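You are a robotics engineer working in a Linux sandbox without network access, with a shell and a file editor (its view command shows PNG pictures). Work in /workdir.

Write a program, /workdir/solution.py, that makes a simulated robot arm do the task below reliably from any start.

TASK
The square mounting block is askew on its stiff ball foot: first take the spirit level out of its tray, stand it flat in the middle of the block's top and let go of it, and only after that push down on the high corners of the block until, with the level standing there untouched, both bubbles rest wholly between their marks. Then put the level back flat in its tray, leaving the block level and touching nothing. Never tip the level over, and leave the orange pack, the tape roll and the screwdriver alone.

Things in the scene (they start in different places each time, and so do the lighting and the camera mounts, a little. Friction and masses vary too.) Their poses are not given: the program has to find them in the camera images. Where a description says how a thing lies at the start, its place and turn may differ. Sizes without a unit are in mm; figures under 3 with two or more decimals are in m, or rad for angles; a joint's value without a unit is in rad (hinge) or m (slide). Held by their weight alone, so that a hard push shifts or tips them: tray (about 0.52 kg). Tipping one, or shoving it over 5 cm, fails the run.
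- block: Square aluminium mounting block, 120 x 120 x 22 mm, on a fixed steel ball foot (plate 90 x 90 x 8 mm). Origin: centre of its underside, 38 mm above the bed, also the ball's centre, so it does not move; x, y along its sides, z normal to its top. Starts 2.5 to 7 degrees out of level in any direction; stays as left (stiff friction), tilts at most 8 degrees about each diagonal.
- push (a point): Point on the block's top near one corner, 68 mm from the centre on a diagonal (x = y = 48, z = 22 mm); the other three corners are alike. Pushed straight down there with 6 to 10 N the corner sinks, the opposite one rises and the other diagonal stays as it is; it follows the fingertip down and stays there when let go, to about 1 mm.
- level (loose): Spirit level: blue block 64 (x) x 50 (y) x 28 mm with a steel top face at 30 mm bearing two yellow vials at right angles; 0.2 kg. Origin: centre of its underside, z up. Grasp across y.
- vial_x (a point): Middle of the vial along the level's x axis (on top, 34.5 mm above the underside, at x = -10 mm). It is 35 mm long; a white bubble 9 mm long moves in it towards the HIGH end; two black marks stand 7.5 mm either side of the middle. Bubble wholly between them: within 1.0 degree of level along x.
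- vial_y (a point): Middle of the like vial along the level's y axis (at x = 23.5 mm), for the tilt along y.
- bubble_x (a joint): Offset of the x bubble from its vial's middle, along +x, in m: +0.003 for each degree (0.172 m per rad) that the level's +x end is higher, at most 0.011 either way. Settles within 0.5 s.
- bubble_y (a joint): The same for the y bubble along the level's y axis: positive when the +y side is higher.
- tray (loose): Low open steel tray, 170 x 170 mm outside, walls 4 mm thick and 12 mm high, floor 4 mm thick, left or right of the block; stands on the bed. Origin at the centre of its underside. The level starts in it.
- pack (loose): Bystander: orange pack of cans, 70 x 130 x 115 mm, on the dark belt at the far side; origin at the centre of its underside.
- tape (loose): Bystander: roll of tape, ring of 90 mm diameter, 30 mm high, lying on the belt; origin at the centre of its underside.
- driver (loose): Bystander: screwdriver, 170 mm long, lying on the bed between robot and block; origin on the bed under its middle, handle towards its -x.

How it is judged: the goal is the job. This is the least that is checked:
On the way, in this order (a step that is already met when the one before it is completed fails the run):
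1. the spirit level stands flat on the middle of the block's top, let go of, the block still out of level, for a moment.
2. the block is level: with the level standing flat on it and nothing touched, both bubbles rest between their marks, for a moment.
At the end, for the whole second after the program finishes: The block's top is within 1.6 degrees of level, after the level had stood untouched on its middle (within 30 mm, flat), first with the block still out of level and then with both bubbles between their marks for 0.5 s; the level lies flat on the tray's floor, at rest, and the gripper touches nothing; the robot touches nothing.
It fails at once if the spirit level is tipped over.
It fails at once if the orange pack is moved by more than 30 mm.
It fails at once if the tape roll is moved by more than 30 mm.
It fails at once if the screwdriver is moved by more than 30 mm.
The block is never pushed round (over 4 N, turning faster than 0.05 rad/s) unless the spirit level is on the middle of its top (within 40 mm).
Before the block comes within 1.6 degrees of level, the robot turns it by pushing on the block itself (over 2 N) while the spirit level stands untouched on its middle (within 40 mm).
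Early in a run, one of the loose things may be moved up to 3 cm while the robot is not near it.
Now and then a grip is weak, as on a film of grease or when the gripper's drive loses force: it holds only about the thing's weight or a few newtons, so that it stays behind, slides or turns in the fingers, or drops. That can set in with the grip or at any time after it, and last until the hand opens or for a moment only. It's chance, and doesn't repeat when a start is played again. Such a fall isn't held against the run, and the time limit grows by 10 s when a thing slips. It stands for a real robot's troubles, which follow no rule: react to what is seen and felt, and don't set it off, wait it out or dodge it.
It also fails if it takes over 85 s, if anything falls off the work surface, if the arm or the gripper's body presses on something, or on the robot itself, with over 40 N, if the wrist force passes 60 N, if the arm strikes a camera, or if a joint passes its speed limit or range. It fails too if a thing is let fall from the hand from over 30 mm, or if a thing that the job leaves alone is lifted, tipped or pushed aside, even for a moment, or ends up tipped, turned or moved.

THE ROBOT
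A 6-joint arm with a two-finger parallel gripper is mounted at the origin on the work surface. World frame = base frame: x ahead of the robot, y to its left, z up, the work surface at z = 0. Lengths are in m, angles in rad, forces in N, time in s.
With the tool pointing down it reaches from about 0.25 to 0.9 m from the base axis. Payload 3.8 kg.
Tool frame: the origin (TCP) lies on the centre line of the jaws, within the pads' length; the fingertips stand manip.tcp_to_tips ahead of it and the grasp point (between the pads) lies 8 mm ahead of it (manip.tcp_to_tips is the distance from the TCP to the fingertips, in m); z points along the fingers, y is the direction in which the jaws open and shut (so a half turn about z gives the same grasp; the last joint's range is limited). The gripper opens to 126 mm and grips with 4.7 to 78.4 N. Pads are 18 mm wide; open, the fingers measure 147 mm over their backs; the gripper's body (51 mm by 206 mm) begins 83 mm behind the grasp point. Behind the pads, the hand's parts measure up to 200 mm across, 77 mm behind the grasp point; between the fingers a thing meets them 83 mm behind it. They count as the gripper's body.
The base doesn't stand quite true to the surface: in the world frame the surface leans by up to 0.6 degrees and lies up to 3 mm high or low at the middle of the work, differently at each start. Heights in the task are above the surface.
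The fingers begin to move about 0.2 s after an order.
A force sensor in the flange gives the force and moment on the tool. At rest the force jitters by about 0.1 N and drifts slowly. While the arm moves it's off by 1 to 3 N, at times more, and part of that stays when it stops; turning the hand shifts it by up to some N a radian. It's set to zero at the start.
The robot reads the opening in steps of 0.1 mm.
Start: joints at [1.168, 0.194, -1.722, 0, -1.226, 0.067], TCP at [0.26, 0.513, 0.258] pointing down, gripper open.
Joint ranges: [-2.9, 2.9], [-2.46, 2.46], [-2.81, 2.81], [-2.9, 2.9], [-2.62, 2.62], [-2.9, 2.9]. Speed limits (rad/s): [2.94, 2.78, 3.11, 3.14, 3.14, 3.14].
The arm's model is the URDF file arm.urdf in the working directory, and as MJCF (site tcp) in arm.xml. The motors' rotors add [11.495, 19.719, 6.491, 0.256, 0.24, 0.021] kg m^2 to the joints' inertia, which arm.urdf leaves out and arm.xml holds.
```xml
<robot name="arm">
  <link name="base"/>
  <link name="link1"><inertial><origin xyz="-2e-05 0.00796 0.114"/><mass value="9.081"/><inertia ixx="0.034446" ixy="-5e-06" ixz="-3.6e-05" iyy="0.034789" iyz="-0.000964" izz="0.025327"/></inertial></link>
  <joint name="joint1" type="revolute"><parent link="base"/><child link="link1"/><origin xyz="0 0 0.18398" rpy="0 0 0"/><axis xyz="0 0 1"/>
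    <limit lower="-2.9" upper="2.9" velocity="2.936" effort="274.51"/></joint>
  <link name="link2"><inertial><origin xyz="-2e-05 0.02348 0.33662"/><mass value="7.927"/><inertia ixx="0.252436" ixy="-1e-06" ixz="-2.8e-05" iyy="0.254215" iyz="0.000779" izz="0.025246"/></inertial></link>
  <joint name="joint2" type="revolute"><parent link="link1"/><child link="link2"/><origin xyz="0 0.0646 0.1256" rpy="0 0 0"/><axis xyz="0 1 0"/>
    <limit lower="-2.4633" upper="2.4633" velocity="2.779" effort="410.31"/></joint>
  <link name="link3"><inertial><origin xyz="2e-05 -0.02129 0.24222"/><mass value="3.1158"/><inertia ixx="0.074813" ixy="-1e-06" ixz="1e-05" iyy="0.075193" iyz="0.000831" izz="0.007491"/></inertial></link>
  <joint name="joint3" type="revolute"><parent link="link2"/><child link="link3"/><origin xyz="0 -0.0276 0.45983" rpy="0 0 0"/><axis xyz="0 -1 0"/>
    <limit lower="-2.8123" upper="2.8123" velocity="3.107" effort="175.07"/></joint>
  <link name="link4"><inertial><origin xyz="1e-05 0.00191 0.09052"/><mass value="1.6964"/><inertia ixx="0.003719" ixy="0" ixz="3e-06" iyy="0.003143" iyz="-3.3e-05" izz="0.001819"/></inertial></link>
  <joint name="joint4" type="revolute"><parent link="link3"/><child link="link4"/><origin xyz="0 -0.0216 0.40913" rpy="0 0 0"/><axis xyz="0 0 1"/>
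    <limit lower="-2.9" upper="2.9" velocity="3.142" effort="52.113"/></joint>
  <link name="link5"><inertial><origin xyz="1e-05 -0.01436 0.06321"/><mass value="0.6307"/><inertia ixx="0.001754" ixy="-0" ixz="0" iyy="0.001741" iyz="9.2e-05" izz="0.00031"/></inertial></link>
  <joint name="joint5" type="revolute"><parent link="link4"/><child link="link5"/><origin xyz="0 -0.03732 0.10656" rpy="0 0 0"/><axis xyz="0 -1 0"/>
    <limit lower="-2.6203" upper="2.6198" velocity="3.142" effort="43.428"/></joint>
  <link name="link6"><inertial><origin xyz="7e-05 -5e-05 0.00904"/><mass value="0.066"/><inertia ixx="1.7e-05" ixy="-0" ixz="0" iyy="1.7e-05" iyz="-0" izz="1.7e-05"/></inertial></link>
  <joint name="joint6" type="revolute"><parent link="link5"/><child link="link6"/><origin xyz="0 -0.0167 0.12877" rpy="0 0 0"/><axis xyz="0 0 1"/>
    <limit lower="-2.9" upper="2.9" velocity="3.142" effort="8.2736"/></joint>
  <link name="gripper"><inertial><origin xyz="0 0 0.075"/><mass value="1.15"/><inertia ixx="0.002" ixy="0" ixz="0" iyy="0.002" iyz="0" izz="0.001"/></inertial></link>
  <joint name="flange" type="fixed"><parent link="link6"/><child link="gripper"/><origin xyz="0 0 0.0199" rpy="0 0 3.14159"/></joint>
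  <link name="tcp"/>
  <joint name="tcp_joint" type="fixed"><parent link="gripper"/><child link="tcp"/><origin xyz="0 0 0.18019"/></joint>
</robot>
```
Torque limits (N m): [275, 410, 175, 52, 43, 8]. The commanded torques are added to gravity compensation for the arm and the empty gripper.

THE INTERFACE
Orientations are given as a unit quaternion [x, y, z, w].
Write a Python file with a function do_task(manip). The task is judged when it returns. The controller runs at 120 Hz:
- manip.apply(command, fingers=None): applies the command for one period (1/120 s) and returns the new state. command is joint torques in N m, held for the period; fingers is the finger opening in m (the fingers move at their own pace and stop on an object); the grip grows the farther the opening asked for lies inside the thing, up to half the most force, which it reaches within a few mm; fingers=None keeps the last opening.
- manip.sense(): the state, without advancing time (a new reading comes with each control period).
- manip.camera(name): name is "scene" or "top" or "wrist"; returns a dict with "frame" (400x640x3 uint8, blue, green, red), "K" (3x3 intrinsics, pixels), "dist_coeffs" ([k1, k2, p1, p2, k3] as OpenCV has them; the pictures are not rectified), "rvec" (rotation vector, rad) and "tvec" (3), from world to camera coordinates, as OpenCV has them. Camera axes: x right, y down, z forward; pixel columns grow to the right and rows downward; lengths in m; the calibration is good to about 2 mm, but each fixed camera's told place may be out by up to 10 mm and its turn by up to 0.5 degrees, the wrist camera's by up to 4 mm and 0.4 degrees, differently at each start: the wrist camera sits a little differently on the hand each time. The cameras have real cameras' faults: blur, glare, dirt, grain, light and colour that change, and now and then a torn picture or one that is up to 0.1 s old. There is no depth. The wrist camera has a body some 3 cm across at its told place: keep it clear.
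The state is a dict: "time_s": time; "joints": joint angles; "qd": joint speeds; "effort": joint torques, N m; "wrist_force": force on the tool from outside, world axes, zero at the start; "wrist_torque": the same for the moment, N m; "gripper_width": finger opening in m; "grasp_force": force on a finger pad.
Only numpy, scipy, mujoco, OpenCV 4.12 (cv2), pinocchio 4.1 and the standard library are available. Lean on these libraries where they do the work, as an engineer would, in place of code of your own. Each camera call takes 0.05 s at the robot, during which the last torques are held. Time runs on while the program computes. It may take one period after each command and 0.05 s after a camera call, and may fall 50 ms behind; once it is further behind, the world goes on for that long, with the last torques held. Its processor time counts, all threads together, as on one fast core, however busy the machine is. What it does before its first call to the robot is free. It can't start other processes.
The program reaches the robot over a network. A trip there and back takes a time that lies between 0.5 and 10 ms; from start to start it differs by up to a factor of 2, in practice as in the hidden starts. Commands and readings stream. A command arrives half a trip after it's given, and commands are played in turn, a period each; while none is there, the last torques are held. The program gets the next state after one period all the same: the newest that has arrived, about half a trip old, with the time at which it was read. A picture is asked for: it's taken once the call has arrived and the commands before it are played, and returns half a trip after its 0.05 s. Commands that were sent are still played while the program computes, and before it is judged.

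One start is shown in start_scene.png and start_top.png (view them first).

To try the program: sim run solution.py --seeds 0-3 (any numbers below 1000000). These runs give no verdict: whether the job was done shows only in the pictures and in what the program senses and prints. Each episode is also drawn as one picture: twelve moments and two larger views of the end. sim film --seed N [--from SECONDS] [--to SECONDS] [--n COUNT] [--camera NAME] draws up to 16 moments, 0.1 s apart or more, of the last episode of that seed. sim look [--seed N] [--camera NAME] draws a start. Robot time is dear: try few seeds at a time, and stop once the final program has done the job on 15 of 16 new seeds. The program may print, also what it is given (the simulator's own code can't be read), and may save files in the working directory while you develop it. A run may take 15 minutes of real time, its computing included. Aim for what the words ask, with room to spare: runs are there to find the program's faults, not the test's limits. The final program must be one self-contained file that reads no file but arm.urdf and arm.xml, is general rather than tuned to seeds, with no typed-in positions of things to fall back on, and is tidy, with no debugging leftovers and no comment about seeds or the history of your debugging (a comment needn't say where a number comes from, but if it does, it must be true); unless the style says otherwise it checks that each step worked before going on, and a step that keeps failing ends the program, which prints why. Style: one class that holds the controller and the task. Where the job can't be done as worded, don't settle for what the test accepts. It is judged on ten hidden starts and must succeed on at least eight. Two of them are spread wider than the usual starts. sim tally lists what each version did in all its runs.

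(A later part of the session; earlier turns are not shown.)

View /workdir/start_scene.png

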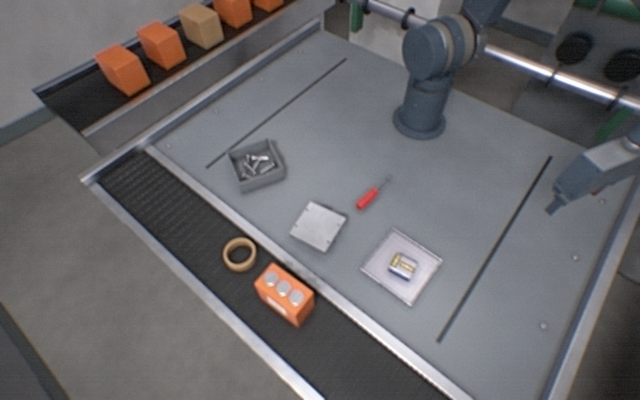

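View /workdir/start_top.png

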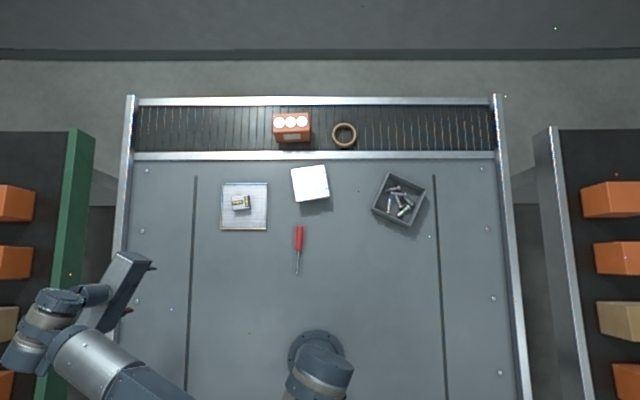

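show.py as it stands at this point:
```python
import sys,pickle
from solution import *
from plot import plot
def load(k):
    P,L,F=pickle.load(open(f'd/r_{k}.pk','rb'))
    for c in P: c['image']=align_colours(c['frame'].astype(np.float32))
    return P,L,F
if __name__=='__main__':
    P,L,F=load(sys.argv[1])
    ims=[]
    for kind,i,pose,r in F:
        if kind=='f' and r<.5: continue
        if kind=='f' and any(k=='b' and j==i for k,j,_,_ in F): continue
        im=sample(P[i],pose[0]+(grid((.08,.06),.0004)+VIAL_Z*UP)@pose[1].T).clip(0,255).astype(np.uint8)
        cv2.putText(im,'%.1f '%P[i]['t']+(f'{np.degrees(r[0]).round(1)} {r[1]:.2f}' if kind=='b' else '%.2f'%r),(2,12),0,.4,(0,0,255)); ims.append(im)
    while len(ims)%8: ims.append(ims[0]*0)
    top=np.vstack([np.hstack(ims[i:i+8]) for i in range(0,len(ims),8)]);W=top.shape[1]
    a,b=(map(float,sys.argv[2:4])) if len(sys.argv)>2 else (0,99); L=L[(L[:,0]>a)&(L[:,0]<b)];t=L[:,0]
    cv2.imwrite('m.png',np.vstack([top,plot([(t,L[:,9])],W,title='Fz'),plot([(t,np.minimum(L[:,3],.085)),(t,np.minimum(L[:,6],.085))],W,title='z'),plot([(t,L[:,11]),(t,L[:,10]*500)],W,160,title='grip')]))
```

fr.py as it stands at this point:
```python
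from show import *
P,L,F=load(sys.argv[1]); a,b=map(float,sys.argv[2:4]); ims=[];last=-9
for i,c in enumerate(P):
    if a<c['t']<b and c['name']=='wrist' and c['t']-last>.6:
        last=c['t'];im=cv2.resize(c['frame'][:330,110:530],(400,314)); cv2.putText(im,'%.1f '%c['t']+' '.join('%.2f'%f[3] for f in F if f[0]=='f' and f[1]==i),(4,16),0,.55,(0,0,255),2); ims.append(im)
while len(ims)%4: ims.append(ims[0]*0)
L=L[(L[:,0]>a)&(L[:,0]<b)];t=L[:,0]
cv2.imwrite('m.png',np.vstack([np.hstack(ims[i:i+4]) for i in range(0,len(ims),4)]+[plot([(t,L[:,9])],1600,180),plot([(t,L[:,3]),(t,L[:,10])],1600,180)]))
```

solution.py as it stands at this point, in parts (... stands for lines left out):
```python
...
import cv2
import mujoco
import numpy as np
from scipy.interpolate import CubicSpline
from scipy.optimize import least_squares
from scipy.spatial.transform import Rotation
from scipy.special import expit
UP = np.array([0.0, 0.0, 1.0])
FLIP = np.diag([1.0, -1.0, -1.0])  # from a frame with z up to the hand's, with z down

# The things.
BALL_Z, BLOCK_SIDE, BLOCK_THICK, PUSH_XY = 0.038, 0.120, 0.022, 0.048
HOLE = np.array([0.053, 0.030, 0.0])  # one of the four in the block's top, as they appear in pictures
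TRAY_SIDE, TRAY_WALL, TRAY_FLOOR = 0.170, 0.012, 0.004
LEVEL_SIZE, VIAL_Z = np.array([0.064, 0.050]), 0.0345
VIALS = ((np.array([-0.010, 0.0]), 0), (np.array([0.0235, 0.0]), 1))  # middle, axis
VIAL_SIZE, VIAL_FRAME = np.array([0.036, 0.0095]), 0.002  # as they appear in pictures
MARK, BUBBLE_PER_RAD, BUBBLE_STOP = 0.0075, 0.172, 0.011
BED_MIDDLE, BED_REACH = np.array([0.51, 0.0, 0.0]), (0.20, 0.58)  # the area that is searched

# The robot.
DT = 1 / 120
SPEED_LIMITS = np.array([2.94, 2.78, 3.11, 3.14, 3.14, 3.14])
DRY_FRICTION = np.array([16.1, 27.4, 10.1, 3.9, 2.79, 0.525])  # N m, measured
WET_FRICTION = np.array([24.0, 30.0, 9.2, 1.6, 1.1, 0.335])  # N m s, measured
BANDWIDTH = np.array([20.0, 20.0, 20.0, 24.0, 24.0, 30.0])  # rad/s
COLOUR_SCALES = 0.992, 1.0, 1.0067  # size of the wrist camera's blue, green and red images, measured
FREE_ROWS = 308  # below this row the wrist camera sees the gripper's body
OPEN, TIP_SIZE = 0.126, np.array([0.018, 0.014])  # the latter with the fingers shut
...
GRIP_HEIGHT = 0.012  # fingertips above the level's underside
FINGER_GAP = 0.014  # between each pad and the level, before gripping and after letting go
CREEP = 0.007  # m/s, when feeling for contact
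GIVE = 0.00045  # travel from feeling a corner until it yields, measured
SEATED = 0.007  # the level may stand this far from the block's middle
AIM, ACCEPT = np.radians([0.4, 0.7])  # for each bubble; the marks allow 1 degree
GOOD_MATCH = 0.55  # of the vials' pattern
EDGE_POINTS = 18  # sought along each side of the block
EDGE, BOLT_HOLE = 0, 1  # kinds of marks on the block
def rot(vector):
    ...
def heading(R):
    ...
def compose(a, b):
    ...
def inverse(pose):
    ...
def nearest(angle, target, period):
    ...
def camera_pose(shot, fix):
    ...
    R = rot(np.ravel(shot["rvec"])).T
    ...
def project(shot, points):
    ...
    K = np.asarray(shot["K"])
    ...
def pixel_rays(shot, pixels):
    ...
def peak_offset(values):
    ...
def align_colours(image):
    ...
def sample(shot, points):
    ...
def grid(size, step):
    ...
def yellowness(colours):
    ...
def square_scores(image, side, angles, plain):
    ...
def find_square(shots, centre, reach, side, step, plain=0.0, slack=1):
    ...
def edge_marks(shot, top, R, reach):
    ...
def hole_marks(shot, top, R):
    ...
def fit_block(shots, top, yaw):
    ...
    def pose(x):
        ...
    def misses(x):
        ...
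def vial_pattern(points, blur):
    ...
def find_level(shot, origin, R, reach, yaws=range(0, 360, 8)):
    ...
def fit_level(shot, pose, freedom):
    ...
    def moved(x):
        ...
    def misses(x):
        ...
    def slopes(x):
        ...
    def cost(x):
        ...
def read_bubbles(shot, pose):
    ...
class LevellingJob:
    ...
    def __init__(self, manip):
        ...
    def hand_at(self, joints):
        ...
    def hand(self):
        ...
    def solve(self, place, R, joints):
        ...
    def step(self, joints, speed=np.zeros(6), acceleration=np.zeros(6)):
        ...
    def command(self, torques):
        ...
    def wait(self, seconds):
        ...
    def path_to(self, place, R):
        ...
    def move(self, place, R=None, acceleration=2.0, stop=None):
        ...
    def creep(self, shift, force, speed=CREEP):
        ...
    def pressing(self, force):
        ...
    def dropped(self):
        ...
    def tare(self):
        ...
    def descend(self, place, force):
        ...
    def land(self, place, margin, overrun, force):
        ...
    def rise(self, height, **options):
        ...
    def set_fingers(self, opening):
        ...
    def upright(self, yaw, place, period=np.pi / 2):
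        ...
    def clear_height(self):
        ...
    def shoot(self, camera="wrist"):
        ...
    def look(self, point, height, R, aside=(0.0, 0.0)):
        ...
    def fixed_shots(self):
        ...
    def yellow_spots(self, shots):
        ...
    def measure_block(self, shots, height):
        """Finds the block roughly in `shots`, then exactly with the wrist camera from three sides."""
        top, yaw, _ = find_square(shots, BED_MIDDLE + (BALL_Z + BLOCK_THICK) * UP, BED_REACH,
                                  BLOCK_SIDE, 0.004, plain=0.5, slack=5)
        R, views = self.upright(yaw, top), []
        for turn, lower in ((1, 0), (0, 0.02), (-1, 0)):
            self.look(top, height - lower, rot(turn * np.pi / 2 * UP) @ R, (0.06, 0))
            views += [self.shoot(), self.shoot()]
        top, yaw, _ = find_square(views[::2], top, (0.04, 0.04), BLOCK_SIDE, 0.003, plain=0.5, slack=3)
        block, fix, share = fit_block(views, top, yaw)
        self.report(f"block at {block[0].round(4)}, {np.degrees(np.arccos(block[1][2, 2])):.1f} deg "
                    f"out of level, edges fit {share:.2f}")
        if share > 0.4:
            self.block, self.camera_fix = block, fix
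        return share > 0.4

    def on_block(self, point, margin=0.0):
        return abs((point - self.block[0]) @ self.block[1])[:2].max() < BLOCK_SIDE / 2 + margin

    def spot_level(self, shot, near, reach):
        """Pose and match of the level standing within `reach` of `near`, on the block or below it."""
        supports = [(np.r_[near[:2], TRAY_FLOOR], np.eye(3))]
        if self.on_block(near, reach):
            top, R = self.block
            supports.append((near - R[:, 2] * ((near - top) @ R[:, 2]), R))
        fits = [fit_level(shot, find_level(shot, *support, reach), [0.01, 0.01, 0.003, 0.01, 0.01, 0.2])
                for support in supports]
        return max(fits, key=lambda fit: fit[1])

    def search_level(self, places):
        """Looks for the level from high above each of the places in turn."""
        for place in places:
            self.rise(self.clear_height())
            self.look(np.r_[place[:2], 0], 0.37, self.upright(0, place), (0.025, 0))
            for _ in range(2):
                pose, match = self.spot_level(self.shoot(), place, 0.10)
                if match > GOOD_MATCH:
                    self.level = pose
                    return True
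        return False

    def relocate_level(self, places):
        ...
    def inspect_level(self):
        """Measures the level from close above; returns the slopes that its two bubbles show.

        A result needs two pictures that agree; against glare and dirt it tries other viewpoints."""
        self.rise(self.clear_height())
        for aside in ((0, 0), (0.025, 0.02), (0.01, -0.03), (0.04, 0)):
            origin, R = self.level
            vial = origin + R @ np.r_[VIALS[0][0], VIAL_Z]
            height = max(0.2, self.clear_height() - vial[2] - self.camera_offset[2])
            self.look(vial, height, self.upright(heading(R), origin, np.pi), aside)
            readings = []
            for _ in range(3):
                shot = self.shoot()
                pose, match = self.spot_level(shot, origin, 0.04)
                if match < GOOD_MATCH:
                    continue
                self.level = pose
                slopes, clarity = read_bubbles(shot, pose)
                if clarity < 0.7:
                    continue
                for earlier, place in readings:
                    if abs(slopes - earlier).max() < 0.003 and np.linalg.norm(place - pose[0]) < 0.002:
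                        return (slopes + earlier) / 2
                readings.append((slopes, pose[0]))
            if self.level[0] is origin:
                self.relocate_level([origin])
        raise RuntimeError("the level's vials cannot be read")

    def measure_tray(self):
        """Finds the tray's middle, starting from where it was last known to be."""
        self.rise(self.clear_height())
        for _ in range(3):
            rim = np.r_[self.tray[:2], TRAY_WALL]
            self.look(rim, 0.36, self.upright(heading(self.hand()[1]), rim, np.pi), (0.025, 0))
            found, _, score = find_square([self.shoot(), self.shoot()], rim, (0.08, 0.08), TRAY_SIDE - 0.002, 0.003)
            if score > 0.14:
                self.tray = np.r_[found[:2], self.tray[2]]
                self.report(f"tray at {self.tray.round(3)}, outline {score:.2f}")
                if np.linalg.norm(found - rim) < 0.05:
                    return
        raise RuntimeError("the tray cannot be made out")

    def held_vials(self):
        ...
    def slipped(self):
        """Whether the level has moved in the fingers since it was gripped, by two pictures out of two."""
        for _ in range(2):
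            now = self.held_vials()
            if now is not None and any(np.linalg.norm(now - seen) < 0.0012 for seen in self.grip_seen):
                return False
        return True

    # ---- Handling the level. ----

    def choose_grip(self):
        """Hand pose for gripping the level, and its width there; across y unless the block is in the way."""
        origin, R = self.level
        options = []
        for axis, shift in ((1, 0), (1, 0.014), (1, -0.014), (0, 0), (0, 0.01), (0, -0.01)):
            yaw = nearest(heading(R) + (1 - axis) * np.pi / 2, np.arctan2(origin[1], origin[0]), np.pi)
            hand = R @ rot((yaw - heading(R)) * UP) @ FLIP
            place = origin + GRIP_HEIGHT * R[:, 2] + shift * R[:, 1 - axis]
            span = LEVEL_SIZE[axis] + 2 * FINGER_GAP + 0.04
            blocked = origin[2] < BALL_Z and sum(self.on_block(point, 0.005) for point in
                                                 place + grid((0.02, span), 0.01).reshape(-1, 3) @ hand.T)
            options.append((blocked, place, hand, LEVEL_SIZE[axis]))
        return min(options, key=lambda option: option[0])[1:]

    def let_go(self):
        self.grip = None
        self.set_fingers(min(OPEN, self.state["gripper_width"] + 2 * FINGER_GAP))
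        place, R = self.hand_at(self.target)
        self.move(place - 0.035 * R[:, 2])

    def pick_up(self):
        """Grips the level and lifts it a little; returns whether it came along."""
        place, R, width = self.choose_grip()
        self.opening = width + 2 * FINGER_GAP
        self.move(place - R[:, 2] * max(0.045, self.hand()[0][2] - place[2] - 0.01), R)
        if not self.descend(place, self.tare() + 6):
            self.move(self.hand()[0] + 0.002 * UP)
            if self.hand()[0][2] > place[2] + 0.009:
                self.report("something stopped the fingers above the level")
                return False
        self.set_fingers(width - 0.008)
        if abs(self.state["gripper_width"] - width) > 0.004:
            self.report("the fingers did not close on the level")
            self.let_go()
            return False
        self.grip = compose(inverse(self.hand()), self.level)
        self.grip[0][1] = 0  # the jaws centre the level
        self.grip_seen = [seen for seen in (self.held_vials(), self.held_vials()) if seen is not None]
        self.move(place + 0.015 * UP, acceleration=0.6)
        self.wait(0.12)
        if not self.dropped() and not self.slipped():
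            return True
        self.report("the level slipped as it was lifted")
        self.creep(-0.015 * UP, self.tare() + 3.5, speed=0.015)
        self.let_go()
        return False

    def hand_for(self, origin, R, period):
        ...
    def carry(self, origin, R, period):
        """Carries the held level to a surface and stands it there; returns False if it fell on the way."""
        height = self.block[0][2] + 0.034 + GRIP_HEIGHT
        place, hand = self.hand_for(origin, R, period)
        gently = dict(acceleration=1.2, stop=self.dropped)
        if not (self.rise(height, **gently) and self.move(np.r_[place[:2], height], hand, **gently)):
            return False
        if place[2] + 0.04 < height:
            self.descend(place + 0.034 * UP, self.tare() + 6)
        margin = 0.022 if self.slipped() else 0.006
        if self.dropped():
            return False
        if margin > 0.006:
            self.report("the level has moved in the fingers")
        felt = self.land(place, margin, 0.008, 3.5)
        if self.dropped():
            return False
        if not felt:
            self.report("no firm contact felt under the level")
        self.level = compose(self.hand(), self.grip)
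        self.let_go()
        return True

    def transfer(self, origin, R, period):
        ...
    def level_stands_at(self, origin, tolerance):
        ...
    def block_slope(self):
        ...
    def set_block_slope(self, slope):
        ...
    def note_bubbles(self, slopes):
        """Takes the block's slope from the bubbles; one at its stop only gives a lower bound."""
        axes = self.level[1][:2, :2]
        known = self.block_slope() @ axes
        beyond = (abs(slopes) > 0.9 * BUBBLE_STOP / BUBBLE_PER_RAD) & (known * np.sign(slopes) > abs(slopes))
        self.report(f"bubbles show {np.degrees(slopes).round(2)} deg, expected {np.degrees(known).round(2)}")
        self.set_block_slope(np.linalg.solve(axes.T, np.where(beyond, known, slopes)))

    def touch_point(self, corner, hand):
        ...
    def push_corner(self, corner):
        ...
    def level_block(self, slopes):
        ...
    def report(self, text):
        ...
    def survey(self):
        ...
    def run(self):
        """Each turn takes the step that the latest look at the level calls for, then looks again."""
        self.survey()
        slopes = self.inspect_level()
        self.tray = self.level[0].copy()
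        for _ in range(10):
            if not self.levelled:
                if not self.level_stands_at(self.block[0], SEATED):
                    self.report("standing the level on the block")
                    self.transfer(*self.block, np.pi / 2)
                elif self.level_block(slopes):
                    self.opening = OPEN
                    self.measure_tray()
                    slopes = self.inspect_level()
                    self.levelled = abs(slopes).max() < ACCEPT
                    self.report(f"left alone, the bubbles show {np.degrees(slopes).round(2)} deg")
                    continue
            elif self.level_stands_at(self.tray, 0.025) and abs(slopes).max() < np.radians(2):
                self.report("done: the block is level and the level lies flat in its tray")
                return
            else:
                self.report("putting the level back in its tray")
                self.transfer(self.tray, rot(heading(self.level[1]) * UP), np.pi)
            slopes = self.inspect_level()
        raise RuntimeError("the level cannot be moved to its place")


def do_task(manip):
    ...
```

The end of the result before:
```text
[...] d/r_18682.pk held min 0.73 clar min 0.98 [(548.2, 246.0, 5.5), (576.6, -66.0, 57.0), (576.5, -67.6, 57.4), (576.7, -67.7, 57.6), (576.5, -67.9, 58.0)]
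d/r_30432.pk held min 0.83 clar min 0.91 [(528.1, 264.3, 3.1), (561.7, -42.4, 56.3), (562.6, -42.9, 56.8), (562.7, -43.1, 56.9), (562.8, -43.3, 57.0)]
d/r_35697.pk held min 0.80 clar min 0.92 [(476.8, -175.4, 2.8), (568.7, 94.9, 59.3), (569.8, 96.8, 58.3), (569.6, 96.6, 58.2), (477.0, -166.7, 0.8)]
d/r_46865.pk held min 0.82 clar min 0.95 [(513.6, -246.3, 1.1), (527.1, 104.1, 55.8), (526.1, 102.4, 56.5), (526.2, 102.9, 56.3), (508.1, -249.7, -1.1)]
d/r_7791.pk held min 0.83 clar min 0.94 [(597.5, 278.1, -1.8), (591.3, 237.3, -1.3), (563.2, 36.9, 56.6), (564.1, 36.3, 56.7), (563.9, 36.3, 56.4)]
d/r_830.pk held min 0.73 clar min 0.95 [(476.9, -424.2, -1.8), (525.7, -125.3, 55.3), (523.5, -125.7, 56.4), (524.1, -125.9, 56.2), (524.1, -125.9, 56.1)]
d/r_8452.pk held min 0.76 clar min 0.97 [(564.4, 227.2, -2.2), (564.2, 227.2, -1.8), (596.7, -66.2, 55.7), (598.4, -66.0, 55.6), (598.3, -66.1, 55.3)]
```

```bash
cd /workdir; cat > t11.py <<'E'
from show import *
import solution as S
np.set_printoptions(precision=1,suppress=True,linewidth=200)
T={13885:58.7-2.4,16845:60.2+.3,18682:60.9+.7,30432:58.4,35697:61.8,46865:59.5-.3,7791:59.3-.7,830:59.7-.6,8452:59+2.8}
est={13885:58.7,16845:60.2,18682:60.9,30432:58.4,35697:61.8,46865:59.5,7791:59.3,830:59.7,8452:59}
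D=[]
for k in T:
    P,L,F=load(k); B=[(P[i],po) for kk,i,po,r in F if kk=='b' and po[0][2]>.04 and abs(r[0]).max()<.02]; D.append(B[-1])
for l,w in [(.036,.0095),(.035,.0095),(.035,.009),(.035,.0085)]:
    S.VIAL_SIZE=np.array([l,w]); r=[fit_level(c,(po[0]*[1,1,0]+[0,0,.06],po[1]),[.01,.01,.003,.01,.01,.2]) for c,po in D]; z=np.array([x[0][0][2]*1e3 for x in r])
    print(l,w,z-list(est.values()),z-list(T.values()),np.mean([x[1] for x in r]).round(3))
E
python3 t11.py
```

```text
0.036 0.0095 [-2.5 -2.2 -3.5 -1.9 -3.6 -3.  -3.  -3.7 -3.8] [-0.1 -2.5 -4.2 -1.9 -3.6 -2.7 -2.3 -3.1 -6.6] 0.87
0.035 0.0095 [-0.7 -0.2 -1.5  0.3 -1.9 -1.1 -1.2 -1.5 -1.9] [ 1.7 -0.5 -2.2  0.3 -1.9 -0.8 -0.5 -0.9 -4.7] 0.863
0.035 0.009 [ 0.2  0.6 -1.   0.8 -1.3 -0.6 -0.6 -1.3 -1.3] [ 2.6  0.3 -1.7  0.8 -1.3 -0.3  0.1 -0.7 -4.1] 0.865
0.035 0.0085 [ 1.1  1.4 -0.7  1.6 -1.  -0.2 -0.2 -1.  -0.8] [ 3.5  1.1 -1.4  1.6 -1.   0.1  0.5 -0.4 -3.6] 0.86
```

```bash
cd /workdir; python3 - <<'E'
s=open('solution.py').read()
def between(a,b,new):
    global s
    i=s.index(a); j=s.index(b,i); s=s[:i]+new+s[j:]
def rep(a,b):
    global s
    assert s.count(a)==1,a; s=s.replace(a,b)
rep("np.array([0.036, 0.0095]), 0.002  # as they appear in pictures","np.array([0.035, 0.009]), 0.002  # widths as they appear in pictures")
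between("    def spot_level(","    def search_level(",'''    def spot_level(self, shot, near, reach):
        """Pose and match of the level standing within `reach` of `near`, on the block or below it."""
        def fit(place, raised, reach):
            top, R = self.block if raised else (TRAY_FLOOR * UP, np.eye(3))
            rough = find_level(shot, place - R[:, 2] * ((place - top) @ R[:, 2]), R, reach)
            return *fit_level(shot, rough, [0.01, 0.01, 0.003, 0.01, 0.01, 0.2]), raised

        supports = (False, True) if self.on_block(near, reach) else (False,)
        pose, match, raised = max((fit(near, raised, reach) for raised in supports), key=lambda f: f[1])
        if raised != (pose[0][2] > BALL_Z):
            pose, match, _ = fit(pose[0], not raised, 0.02)
        return pose, match

''')
rep('''returns the slopes that its two bubbles show.

        A result needs two pictures that agree; against glare and dirt it tries other viewpoints."""''','''returns the slopes that its two bubbles show.

        A result needs two pictures that agree; against glare and dirt it tries other viewpoints.
        The bubbles need not show where the level stands astray, as after a fall."""''')
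rep('''                if clarity < 0.7:
                    continue
''','''                goal = self.tray if self.levelled else self.block[0]
                if clarity < 0.7:
                    if self.level_stands_at(goal, 0.03):
                        continue
                    slopes = np.zeros(2)
''')
rep('''        for _ in range(2):
            now = self.held_vials()''','''        if not self.grip_seen:
            return False  # nothing to compare with; the fingers' opening still tells of a fall
        for _ in range(2):
            now = self.held_vials()''')
rep("    def let_go(self):",'''    def way_out(self):
        """Sideways shift that frees a fallen level from under the block's overhang; zero if it is free."""
        (top, axes), (origin, R) = self.block, self.level
        if origin[2] > BALL_Z:
            return np.zeros(3)
        corners = origin + np.array([[x, y] for x in (-0.5, 0.5) for y in (-0.5, 0.5)]) * LEVEL_SIZE @ R.T[:2]
        sides = [rot((heading(axes) + i * np.pi / 2) * UP)[:, 0] for i in range(4)]
        gap, out = max(((((corners - top) @ out).min() - BLOCK_SIDE / 2, out) for out in sides), key=lambda g: g[0])
        return out * max(0.0, 0.008 - gap)

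    def let_go(self):''')
rep('''        self.move(place + 0.015 * UP, acceleration=0.6)
''','''        if (aside := self.way_out()).any():
            self.move(place + aside + 0.001 * UP, acceleration=0.2)
        self.move(place + aside + 0.015 * UP, acceleration=0.6)
''')
rep("gently = dict(acceleration=1.2,","gently = dict(acceleration=0.7,")
rep('''        for _ in range(10):
            if not self.levelled:''','''        for _ in range(10):
            if self.level_stands_at(self.block[0], 0.03) and abs(slopes).max() > ACCEPT:
                self.levelled = False
            if not self.levelled:''')
open('solution.py','w').write(s)
E
sed -i 's/^CASES = .*/CASES = {11418: (False, .075), 830: (False, .06)}/' inj.txt
cat solution.py hook.txt inj.txt > devinj.py; sim run devinj.py --seeds 5,9 | grep -v -e printed -e touch
```

```text
seed 5: ran (22.68 s, 2.67 s of it while the program computed)
  peaks (forces smoothed over 0.04 s; joint_speed as a share of its limit): {'wrist_N': 4.2, 'joint_speed': 0.74}
      5.4 s  block at [0.5464 0.1026 0.0586], 3.5 deg out of level, edges fit 0.86
      8.2 s  standing the level on the block
     12.7 s  INJECTED DROP
     13.2 s  the level fell from the fingers
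     21.2 s  stopped: the level cannot be found standing upright
    key 11418 fix [-1.   3.  -0.7 -0.5 -0.1  0.3] held [[1.2, 0.2], [1.2, 0.2], [1.2, 0.2]]
seed 9: ran (57.57 s, 4.42 s of it while the program computed)
  peaks (forces smoothed over 0.04 s; joint_speed as a share of its limit): {'wrist_N': 9.62, 'joint_speed': 0.74}
      5.8 s  block at [ 0.5251 -0.1258  0.0597], 6.0 deg out of level, edges fit 0.94
      9.7 s  standing the level on the block
     14.4 s  INJECTED DROP
     14.9 s  the level fell from the fingers
     17.6 s  standing the level on the block
     25.9 s  bubbles show [-3.51  0.67] deg, expected [-5.96 -0.48]
     29.0 s  pushing a corner down by 5.7 mm
     32.7 s  pushing a corner down by 5.1 mm
     35.4 s  bubbles show [1.37 0.08] deg, expected [-0.05  0.03]
     38.0 s  pushing a corner down by 1.2 mm
     41.1 s  pushing a corner down by 1.3 mm
     43.4 s  bubbles show [-0.23  0.13] deg, expected [0. 0.]
     44.9 s  tray at [ 0.474 -0.424  0.001], outline 0.22
     46.5 s  left alone, the bubbles show [-0.23  0.13] deg
     46.5 s  putting the level back in its tray
     56.1 s  done: the block is level and the level lies flat in its tray
    key 830 fix [-1.6 -0.1 -0.2 -2.4 -0.4  0.3] held [[-0.3, -0.2], [-0.3, -0.2], [-0.2, -0.2], [1.0, -0.1], [1.0, -0.1], [1.0, -0.1], [0.9, 0.0], [1.2, 0.0], [1.2, 0.0], [1.2, 0.0], [1.2, -0.1]]
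seed 5 drawn, picture: /workdir/pics/film_41_5.png
seed 9 drawn, picture: /workdir/pics/film_41_9.png
2 run
```

```bash
cd /workdir; python3 fr.py 11418 12 22
```

View /workdir/m.png

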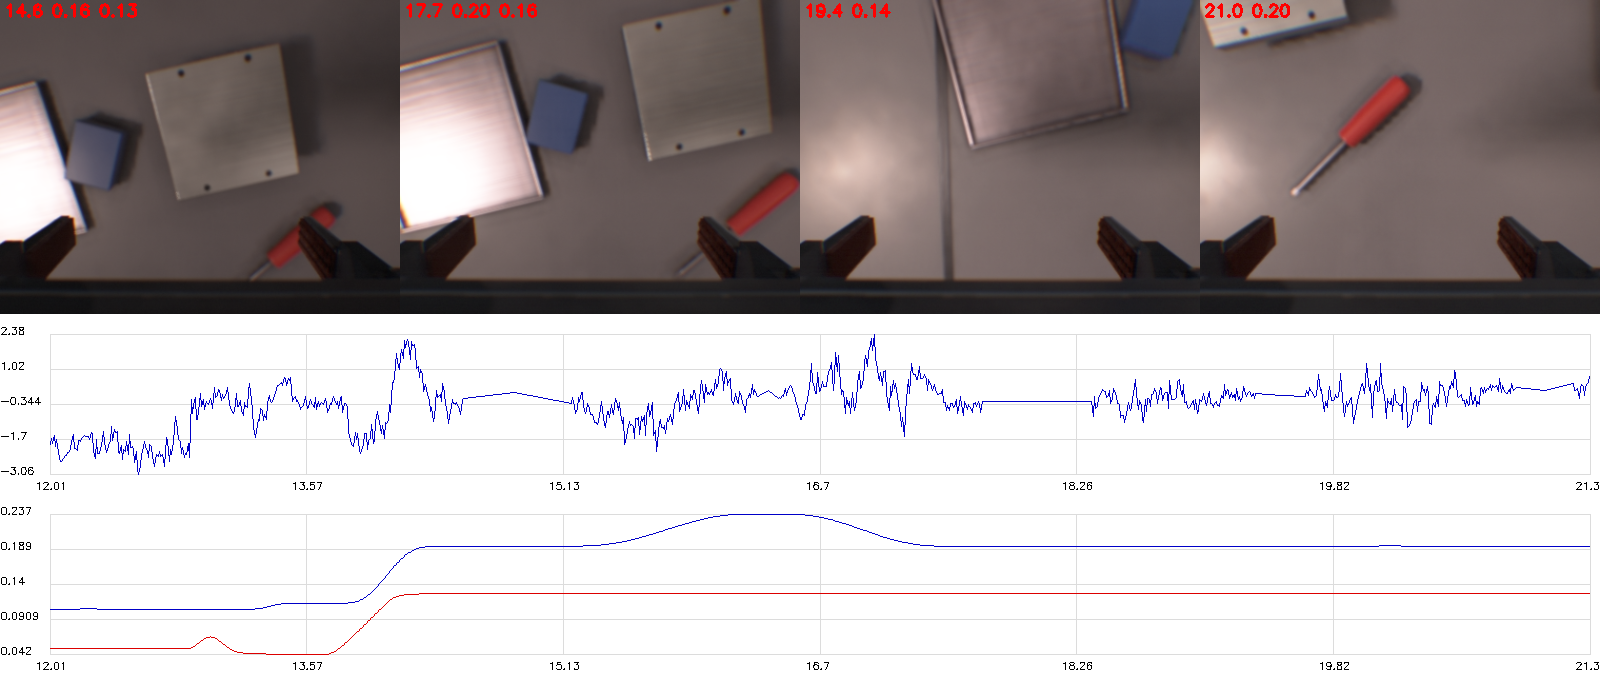

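```bash
cd /workdir; sed -i 's/^CASES = .*/CASES = {11418: (False, .100)}/' inj.txt
cat >> inj.txt <<'E'
_wo = LevellingJob.way_out
def wo(self):
    r = _wo(self); self.report(f'    way out {r.round(4)} width {self.state["gripper_width"]}'); return r
LevellingJob.way_out = wo
E
cat solution.py hook.txt inj.txt > devinj.py; sim run devinj.py --seeds 5 | grep -v -e printed -e touch; python3 fr.py 11418 12 32
```

View /workdir/m.png

```text
seed 5: ran (63.6 s, 4.7 s of it while the program computed)
  peaks (forces smoothed over 0.04 s; joint_speed as a share of its limit): {'wrist_N': 8.25, 'joint_speed': 0.75}
      5.4 s  block at [0.5464 0.1026 0.0586], 3.5 deg out of level, edges fit 0.86
      8.2 s  standing the level on the block
     10.7 s      way out [-0.  0.  0.] width 0.049839999999999995
     12.6 s  INJECTED DROP
     13.2 s  the level fell from the fingers
     15.9 s  standing the level on the block
     19.5 s      way out [-0.0037  0.0164  0.    ] width 0.06369999999999999
     21.0 s  the level slipped as it was lifted
     25.1 s  standing the level on the block
     28.4 s      way out [-0.0009  0.0039  0.    ] width 0.06384
     36.2 s  bubbles show [-1.77  0.37] deg, expected [-3.27  1.28]
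     39.5 s  pushing a corner down by 1.9 mm
     42.7 s  pushing a corner down by 1.4 mm
     45.7 s  bubbles show [0.05 0.13] deg, expected [-0.  0.]
     48.6 s  tray at [0.497 0.352 0.004], outline 0.21
     51.6 s  left alone, the bubbles show [0.13 0.13] deg
     51.6 s  putting the level back in its tray
     53.9 s      way out [0. 0. 0.] width 0.049699999999999994
     62.1 s  done: the block is level and the level lies flat in its tray
    key 11418 fix [-1.   2.9 -0.7 -0.8 -0.3  0.2] held [[1.1, 0.2], [1.1, 0.2], [1.2, 0.2], [-10.5, -0.3], [-10.5, -0.2], [-17.6, 0.1], [-17.6, 0.1], [-8.9, -0.1], [-8.9, -0.1], [-8.9, -0.1], [-9.5, -0.1], [1.2, 0.2], [1.2, 0.1], [1.2, 0.1], [1.9, 0.0]]
seed 5 drawn, picture: /workdir/pics/film_42_5.png
1 run
```

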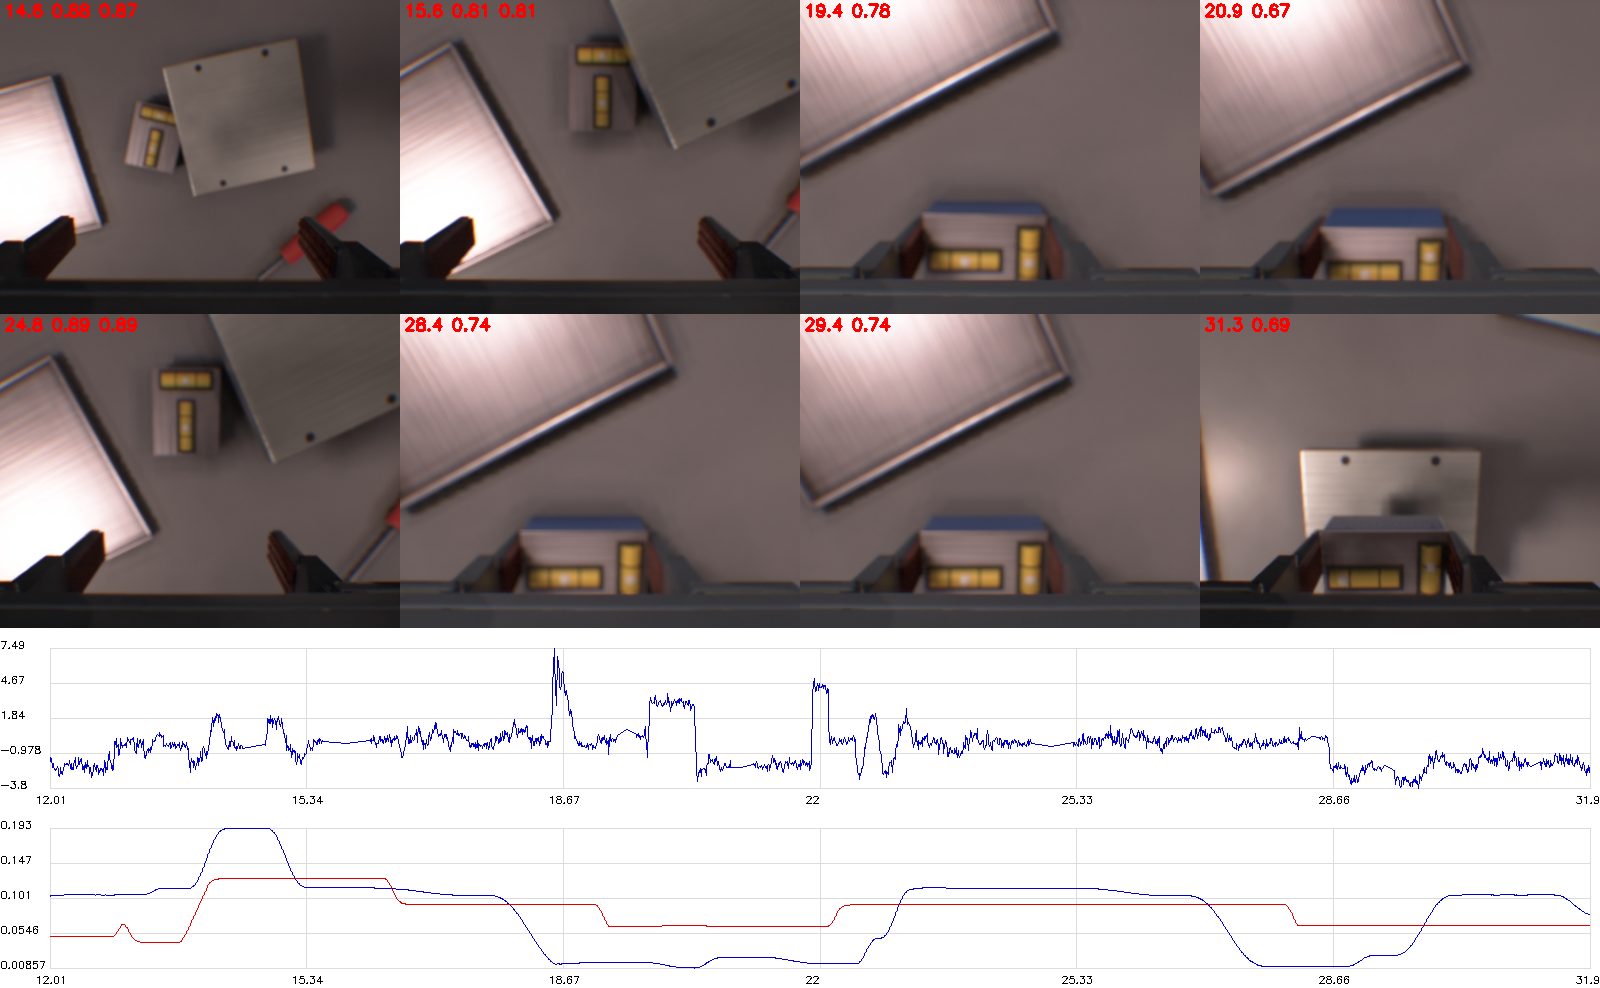

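```bash
cd /workdir; python3 - <<'E'
s=open('solution.py').read()
def between(a,b,new):
    global s
    i=s.index(a); j=s.index(b,i); s=s[:i]+new+s[j:]
def rep(a,b):
    global s
    assert s.count(a)==1,a; s=s.replace(a,b)
between("    def choose_grip(","    def way_out(",'''    def choose_grip(self):
        """Hand pose, gripped width and finger gap: across y at the middle, unless the block is in the way."""
        origin, R = self.level
        beside_block = origin[2] < BALL_Z and self.on_block(origin, 0.07)
        gap, options = FINGER_GAP / 2 if beside_block else FINGER_GAP, []
        for axis, shift in ((1, 0), (0, 0), (1, 0.018), (1, -0.018), (0, 0.014), (0, -0.014)):
            yaw = nearest(heading(R) + (1 - axis) * np.pi / 2, np.arctan2(origin[1], origin[0]), np.pi)
            hand = R @ rot((yaw - heading(R)) * UP) @ FLIP
            place = origin + GRIP_HEIGHT * R[:, 2] + shift * R[:, 1 - axis]
            fingers = place + grid((0.02, LEVEL_SIZE[axis] + 2 * gap + 0.04), 0.005).reshape(-1, 3) @ hand.T
            overlap = beside_block and sum(self.on_block(point, 0.008) for point in fingers)
            options.append((overlap, place, hand, LEVEL_SIZE[axis], gap))
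        return min(options, key=lambda option: option[0])[1:]

''')
rep('''        place, R, width = self.choose_grip()
        self.opening = width + 2 * FINGER_GAP
''','''        place, R, width, gap = self.choose_grip()
        self.opening = width + 2 * gap
''')
rep('''                return False
        self.set_fingers(width - 0.008)''','''                return False
            place = self.hand()[0]
        self.set_fingers(width - 0.008)''')
rep('''            found, _, score = find_square([self.shoot(), self.shoot()], rim, (0.08, 0.08), TRAY_SIDE - 0.002, 0.003)
''','''            shots = [self.shoot(), self.shoot()]
            found, _, score = find_square(shots, rim, (0.08, 0.08), TRAY_SIDE - 0.002, 0.003)
''')
rep('''        gap, out = max(((((corners - top) @ out).min() - BLOCK_SIDE / 2, out) for out in sides), key=lambda g: g[0])
        return out * max(0.0, 0.008 - gap)
''','''        gaps = [((corners - top) @ out).min() - BLOCK_SIDE / 2 for out in sides]
        return sides[np.argmax(gaps)] * max(0.0, 0.008 - max(gaps))
''')
rep('''show {np.degrees(slopes).round(2)} deg, expected {np.degrees(known).round(2)}")''','''show {np.degrees(slopes).round(2)} deg")''')
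rep("top, yaw, _ = find_square(views[::2], top, (0.04, 0.04), BLOCK_SIDE, 0.003, plain=0.5, slack=3)","top, yaw, _ = find_square(views[::2], top, (0.04, 0.04), BLOCK_SIDE, 0.003, plain=0.5, slack=3)")
open('solution.py','w').write(s)
E
awk 'length>115' solution.py; sed -n 1,135p solution.py; sim run solution.py --seeds 100-107 | grep -v -e printed -e drawn -e pushing
```

```text
"""Levels a mounting block with a spirit level, then puts the level back in its tray.

The fixed cameras give rough places, the wrist camera gives exact poses and reads the bubbles, and
the wrist force finds every contact. Lengths are in m; a pose is a pair (origin, rotation matrix).
"""
import cv2
import mujoco
import numpy as np
from scipy.interpolate import CubicSpline
from scipy.optimize import least_squares
from scipy.spatial.transform import Rotation
from scipy.special import expit

UP = np.array([0.0, 0.0, 1.0])
FLIP = np.diag([1.0, -1.0, -1.0])  # from a frame with z up to the hand's, with z down

# The things.
BALL_Z, BLOCK_SIDE, BLOCK_THICK, PUSH_XY = 0.038, 0.120, 0.022, 0.048
HOLE = np.array([0.053, 0.030, 0.0])  # one of the four in the block's top, as they appear in pictures
TRAY_SIDE, TRAY_WALL, TRAY_FLOOR = 0.170, 0.012, 0.004
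LEVEL_SIZE, VIAL_Z = np.array([0.064, 0.050]), 0.0345
VIALS = ((np.array([-0.010, 0.0]), 0), (np.array([0.0235, 0.0]), 1))  # middle, axis
VIAL_SIZE, VIAL_FRAME = np.array([0.035, 0.009]), 0.002  # widths as they appear in pictures
MARK, BUBBLE_PER_RAD, BUBBLE_STOP = 0.0075, 0.172, 0.011
BED_MIDDLE, BED_REACH = np.array([0.51, 0.0, 0.0]), (0.20, 0.58)  # the area that is searched

# The robot.
DT = 1 / 120
SPEED_LIMITS = np.array([2.94, 2.78, 3.11, 3.14, 3.14, 3.14])
DRY_FRICTION = np.array([16.1, 27.4, 10.1, 3.9, 2.79, 0.525])  # N m, measured
WET_FRICTION = np.array([24.0, 30.0, 9.2, 1.6, 1.1, 0.335])  # N m s, measured
BANDWIDTH = np.array([20.0, 20.0, 20.0, 24.0, 24.0, 30.0])  # rad/s
COLOUR_SCALES = 0.992, 1.0, 1.0067  # size of the wrist camera's blue, green and red images, measured
FREE_ROWS = 308  # below this row the wrist camera sees the gripper's body
OPEN, TIP_SIZE = 0.126, np.array([0.018, 0.014])  # the latter with the fingers shut

# The job.
GRIP_HEIGHT = 0.012  # fingertips above the level's underside
FINGER_GAP = 0.014  # between each pad and the level, before gripping and after letting go
CREEP = 0.007  # m/s, when feeling for contact
GIVE = 0.00045  # travel from feeling a corner until it yields, measured
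SEATED = 0.007  # the level may stand this far from the block's middle
AIM, ACCEPT = np.radians([0.4, 0.7])  # for each bubble; the marks allow 1 degree
GOOD_MATCH = 0.55  # of the vials' pattern
EDGE_POINTS = 18  # sought along each side of the block
EDGE, BOLT_HOLE = 0, 1  # kinds of marks on the block


def rot(vector):
    return Rotation.from_rotvec(vector).as_matrix()


def heading(R):
    return np.arctan2(R[1, 0], R[0, 0])


def compose(a, b):
    return a[0] + a[1] @ b[0], a[1] @ b[1]


def inverse(pose):
    return -pose[0] @ pose[1], pose[1].T


def nearest(angle, target, period):
    """The angle equivalent to `angle`, modulo `period`, that lies nearest to `target`."""
    return target + (angle - target + period / 2) % period - period / 2


def camera_pose(shot, fix):
    """Place and axes of a picture's camera, corrected by `fix` (shift and turn in its own frame)."""
    R = rot(np.ravel(shot["rvec"])).T
    return R @ (fix[:3] - np.ravel(shot["tvec"])), R @ rot(fix[3:])


def project(shot, points):
    """Pixels at which world points appear."""
    place, R = camera_pose(shot, shot["fix"])
    local = (points - place) @ R
    xy = local[..., :2] / local[..., 2:]
    k1, k2, _, _, k3 = np.ravel(shot["dist_coeffs"])
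    r2 = (xy * xy).sum(-1, keepdims=True)
    K = np.asarray(shot["K"])
    return xy * (1 + r2 * (k1 + r2 * (k2 + r2 * k3))) * np.diag(K)[:2] + K[:2, 2]


def pixel_rays(shot, pixels):
    """Rays through pixels, in the camera's frame."""
    if len(pixels) == 0:
        return np.zeros((0, 3))
    rays = cv2.undistortPoints(pixels[:, None].copy(), np.asarray(shot["K"]), np.asarray(shot["dist_coeffs"]))
    return np.c_[rays[:, 0], np.ones(len(rays))]


def peak_offset(values):
    """Where the parabola through three evenly spaced values has its vertex, from the middle one."""
    return 0.5 * (values[0] - values[2]) / (values[0] - 2 * values[1] + values[2])


def align_colours(image):
    """Removes the wrist lens's colour fringes, which would shift the white bubbles in their vials."""
    size = image.shape[1::-1]
    centre = (size[0] - 1) / 2, (size[1] - 1) / 2
    return cv2.merge([cv2.warpAffine(channel, cv2.getRotationMatrix2D(centre, 0, 1 / scale), size)
                      for channel, scale in zip(cv2.split(image), COLOUR_SCALES)])


def sample(shot, points):
    """Colours of a 2-D array of world points."""
    pixels = project(shot, points).astype(np.float32)
    return cv2.remap(shot["image"], pixels, None, cv2.INTER_LINEAR, borderMode=cv2.BORDER_REPLICATE)


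def grid(size, step):
    """Points of a centred rectangle in the xy plane; x runs along the columns."""
    x, y = (np.arange(-round(s / step / 2), round(s / step / 2) + 1) * step for s in size)
    x, y = np.meshgrid(x, y)
    return np.dstack([x, y, 0 * x])


def yellowness(colours):
    blue, green, red = np.moveaxis(colours, -1, 0)
    return green - blue - 0.5 * np.maximum(red - green, 0)


def square_scores(image, side, angles, plain):
    """Evidence for a square outline at each angle and pixel; `plain` penalises a patterned inside."""
    grey = np.log(cv2.GaussianBlur(image.mean(2), (0, 0), 0.8) + 20)
    gx, gy = (cv2.Sobel(grey, cv2.CV_32F, 1 - i, i) / 8 for i in (0, 1))
    rough = np.sqrt(cv2.blur(np.minimum(np.hypot(gx, gy), 0.05), (int(0.6 * side) | 1,) * 2).clip(0))
    radius, scores = int(0.22 * side) + 1, []
    for angle in angles:
        total = -8 * plain * rough
        for normal, along in (rot(angle * UP)[:2, :2].T[::i] for i in (1, -1)):
            line = np.zeros((2 * radius + 1,) * 2, np.float32)
seed 100: ran (41.76 s, 3.08 s of it while the program computed)
  peaks (forces smoothed over 0.04 s; joint_speed as a share of its limit): {'wrist_N': 7.74, 'joint_speed': 0.74}
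      5.5 s  block at [0.4744 0.0911 0.0592], 4.6 deg out of level, edges fit 0.76
      8.9 s  standing the level on the block
     18.2 s  bubbles show [-2.71  3.53] deg
     26.9 s  bubbles show [ 0.13 -0.4 ] deg
     28.5 s  tray at [ 0.49  -0.235  0.003], outline 0.22
     30.2 s  left alone, the bubbles show [ 0.17 -0.33] deg
     30.2 s  putting the level back in its tray
     40.3 s  done: the block is level and the level lies flat in its tray
seed 101: ran (41.37 s, 2.98 s of it while the program computed)
  peaks (forces smoothed over 0.04 s; joint_speed as a share of its limit): {'wrist_N': 8.26, 'joint_speed': 0.74}
      6.0 s  block at [ 0.597  -0.0112  0.0589], 4.5 deg out of level, edges fit 0.82
      8.8 s  standing the level on the block
     18.1 s  bubbles show [0.47 3.66] deg
     27.1 s  bubbles show [0.37 0.4 ] deg
     28.5 s  tray at [ 0.577 -0.281  0.004], outline 0.22
     30.1 s  left alone, the bubbles show [0.33 0.37] deg
     30.1 s  putting the level back in its tray
     39.9 s  done: the block is level and the level lies flat in its tray
seed 102: ran (44.53 s, 3.51 s of it while the program computed)
  peaks (forces smoothed over 0.04 s; joint_speed as a share of its limit): {'wrist_N': 7.62, 'joint_speed': 0.74}
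      5.9 s  block at [ 0.4602 -0.079   0.0566], 4.2 deg out of level, edges fit 0.73
      9.9 s  standing the level on the block
     15.7 s  the level has moved in the fingers
     21.6 s  bubbles show [-2.63 -3.16] deg
     30.3 s  bubbles show [0.02 0.07] deg
     31.8 s  tray at [ 0.434 -0.382 -0.005], outline 0.20
     33.4 s  left alone, the bubbles show [0.03 0.07] deg
     33.4 s  putting the level back in its tray
     43.0 s  done: the block is level and the level lies flat in its tray
seed 103: ran (42.09 s, 3.11 s of it while the program computed)
  peaks (forces smoothed over 0.04 s; joint_speed as a share of its limit): {'wrist_N': 7.46, 'joint_speed': 0.74}
      5.4 s  block at [ 0.5643 -0.0877  0.0577], 5.9 deg out of level, edges fit 0.91
      8.7 s  standing the level on the block
     17.9 s  bubbles show [-3.53  0.72] deg
     27.4 s  bubbles show [0.37 0.2 ] deg
     28.9 s  tray at [0.557 0.239 0.003], outline 0.21
     30.6 s  left alone, the bubbles show [0.4 0.2] deg
     30.6 s  putting the level back in its tray
     40.6 s  done: the block is level and the level lies flat in its tray
seed 104: ran (41.62 s, 2.96 s of it while the program computed)
  peaks (forces smoothed over 0.04 s; joint_speed as a share of its limit): {'wrist_N': 7.54, 'joint_speed': 0.74}
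      6.0 s  block at [0.5814 0.0291 0.0594], 3.8 deg out of level, edges fit 0.90
      8.9 s  standing the level on the block
     18.7 s  bubbles show [-0.72  3.63] deg
     27.8 s  bubbles show [-0.23  0.2 ] deg
     29.3 s  tray at [0.567 0.317 0.002], outline 0.22
     30.9 s  left alone, the bubbles show [-0.2   0.17] deg
     30.9 s  putting the level back in its tray
     40.1 s  done: the block is level and the level lies flat in its tray
seed 105: ran (45.15 s, 3.47 s of it while the program computed)
  peaks (forces smoothed over 0.04 s; joint_speed as a share of its limit): {'wrist_N': 7.66, 'joint_speed': 0.74}
      5.3 s  block at [0.6061 0.0809 0.0608], 4.6 deg out of level, edges fit 0.91
      9.3 s  standing the level on the block
     15.1 s  the level has moved in the fingers
     21.4 s  bubbles show [ 3.66 -0.53] deg
     30.2 s  bubbles show [-0.27 -0.12] deg
     31.7 s  tray at [ 0.576 -0.261  0.003], outline 0.22
     33.4 s  left alone, the bubbles show [-0.27 -0.1 ] deg
     33.4 s  putting the level back in its tray
     43.7 s  done: the block is level and the level lies flat in its tray
seed 106: ran (42.25 s, 3.17 s of it while the program computed)
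  peaks (forces smoothed over 0.04 s; joint_speed as a share of its limit): {'wrist_N': 7.91, 'joint_speed': 0.74}
      5.4 s  block at [ 0.6033 -0.0092  0.0599], 5.7 deg out of level, edges fit 0.88
      8.9 s  standing the level on the block
     18.4 s  bubbles show [ 3.66 -1.03] deg
     27.8 s  bubbles show [-0.   -0.27] deg
     29.2 s  tray at [ 0.557 -0.286  0.002], outline 0.21
     30.8 s  left alone, the bubbles show [ 0.07 -0.27] deg
     30.8 s  putting the level back in its tray
     40.8 s  done: the block is level and the level lies flat in its tray
seed 107: ran (47.15 s, 3.51 s of it while the program computed)
  peaks (forces smoothed over 0.04 s; joint_speed as a share of its limit): {'wrist_N': 7.93, 'joint_speed': 0.74}
      5.6 s  block at [ 0.4954 -0.0871  0.0584], 5.7 deg out of level, edges fit 0.84
      9.1 s  standing the level on the block
     18.4 s  bubbles show [-0.07  3.63] deg
     27.7 s  bubbles show [-0.23 -0.53] deg
     32.4 s  bubbles show [ 0.17 -0.13] deg
     33.9 s  tray at [0.453 0.242 0.002], outline 0.21
     35.6 s  left alone, the bubbles show [ 0.13 -0.13] deg
     35.6 s  putting the level back in its tray
     45.7 s  done: the block is level and the level lies flat in its tray
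8 run
```

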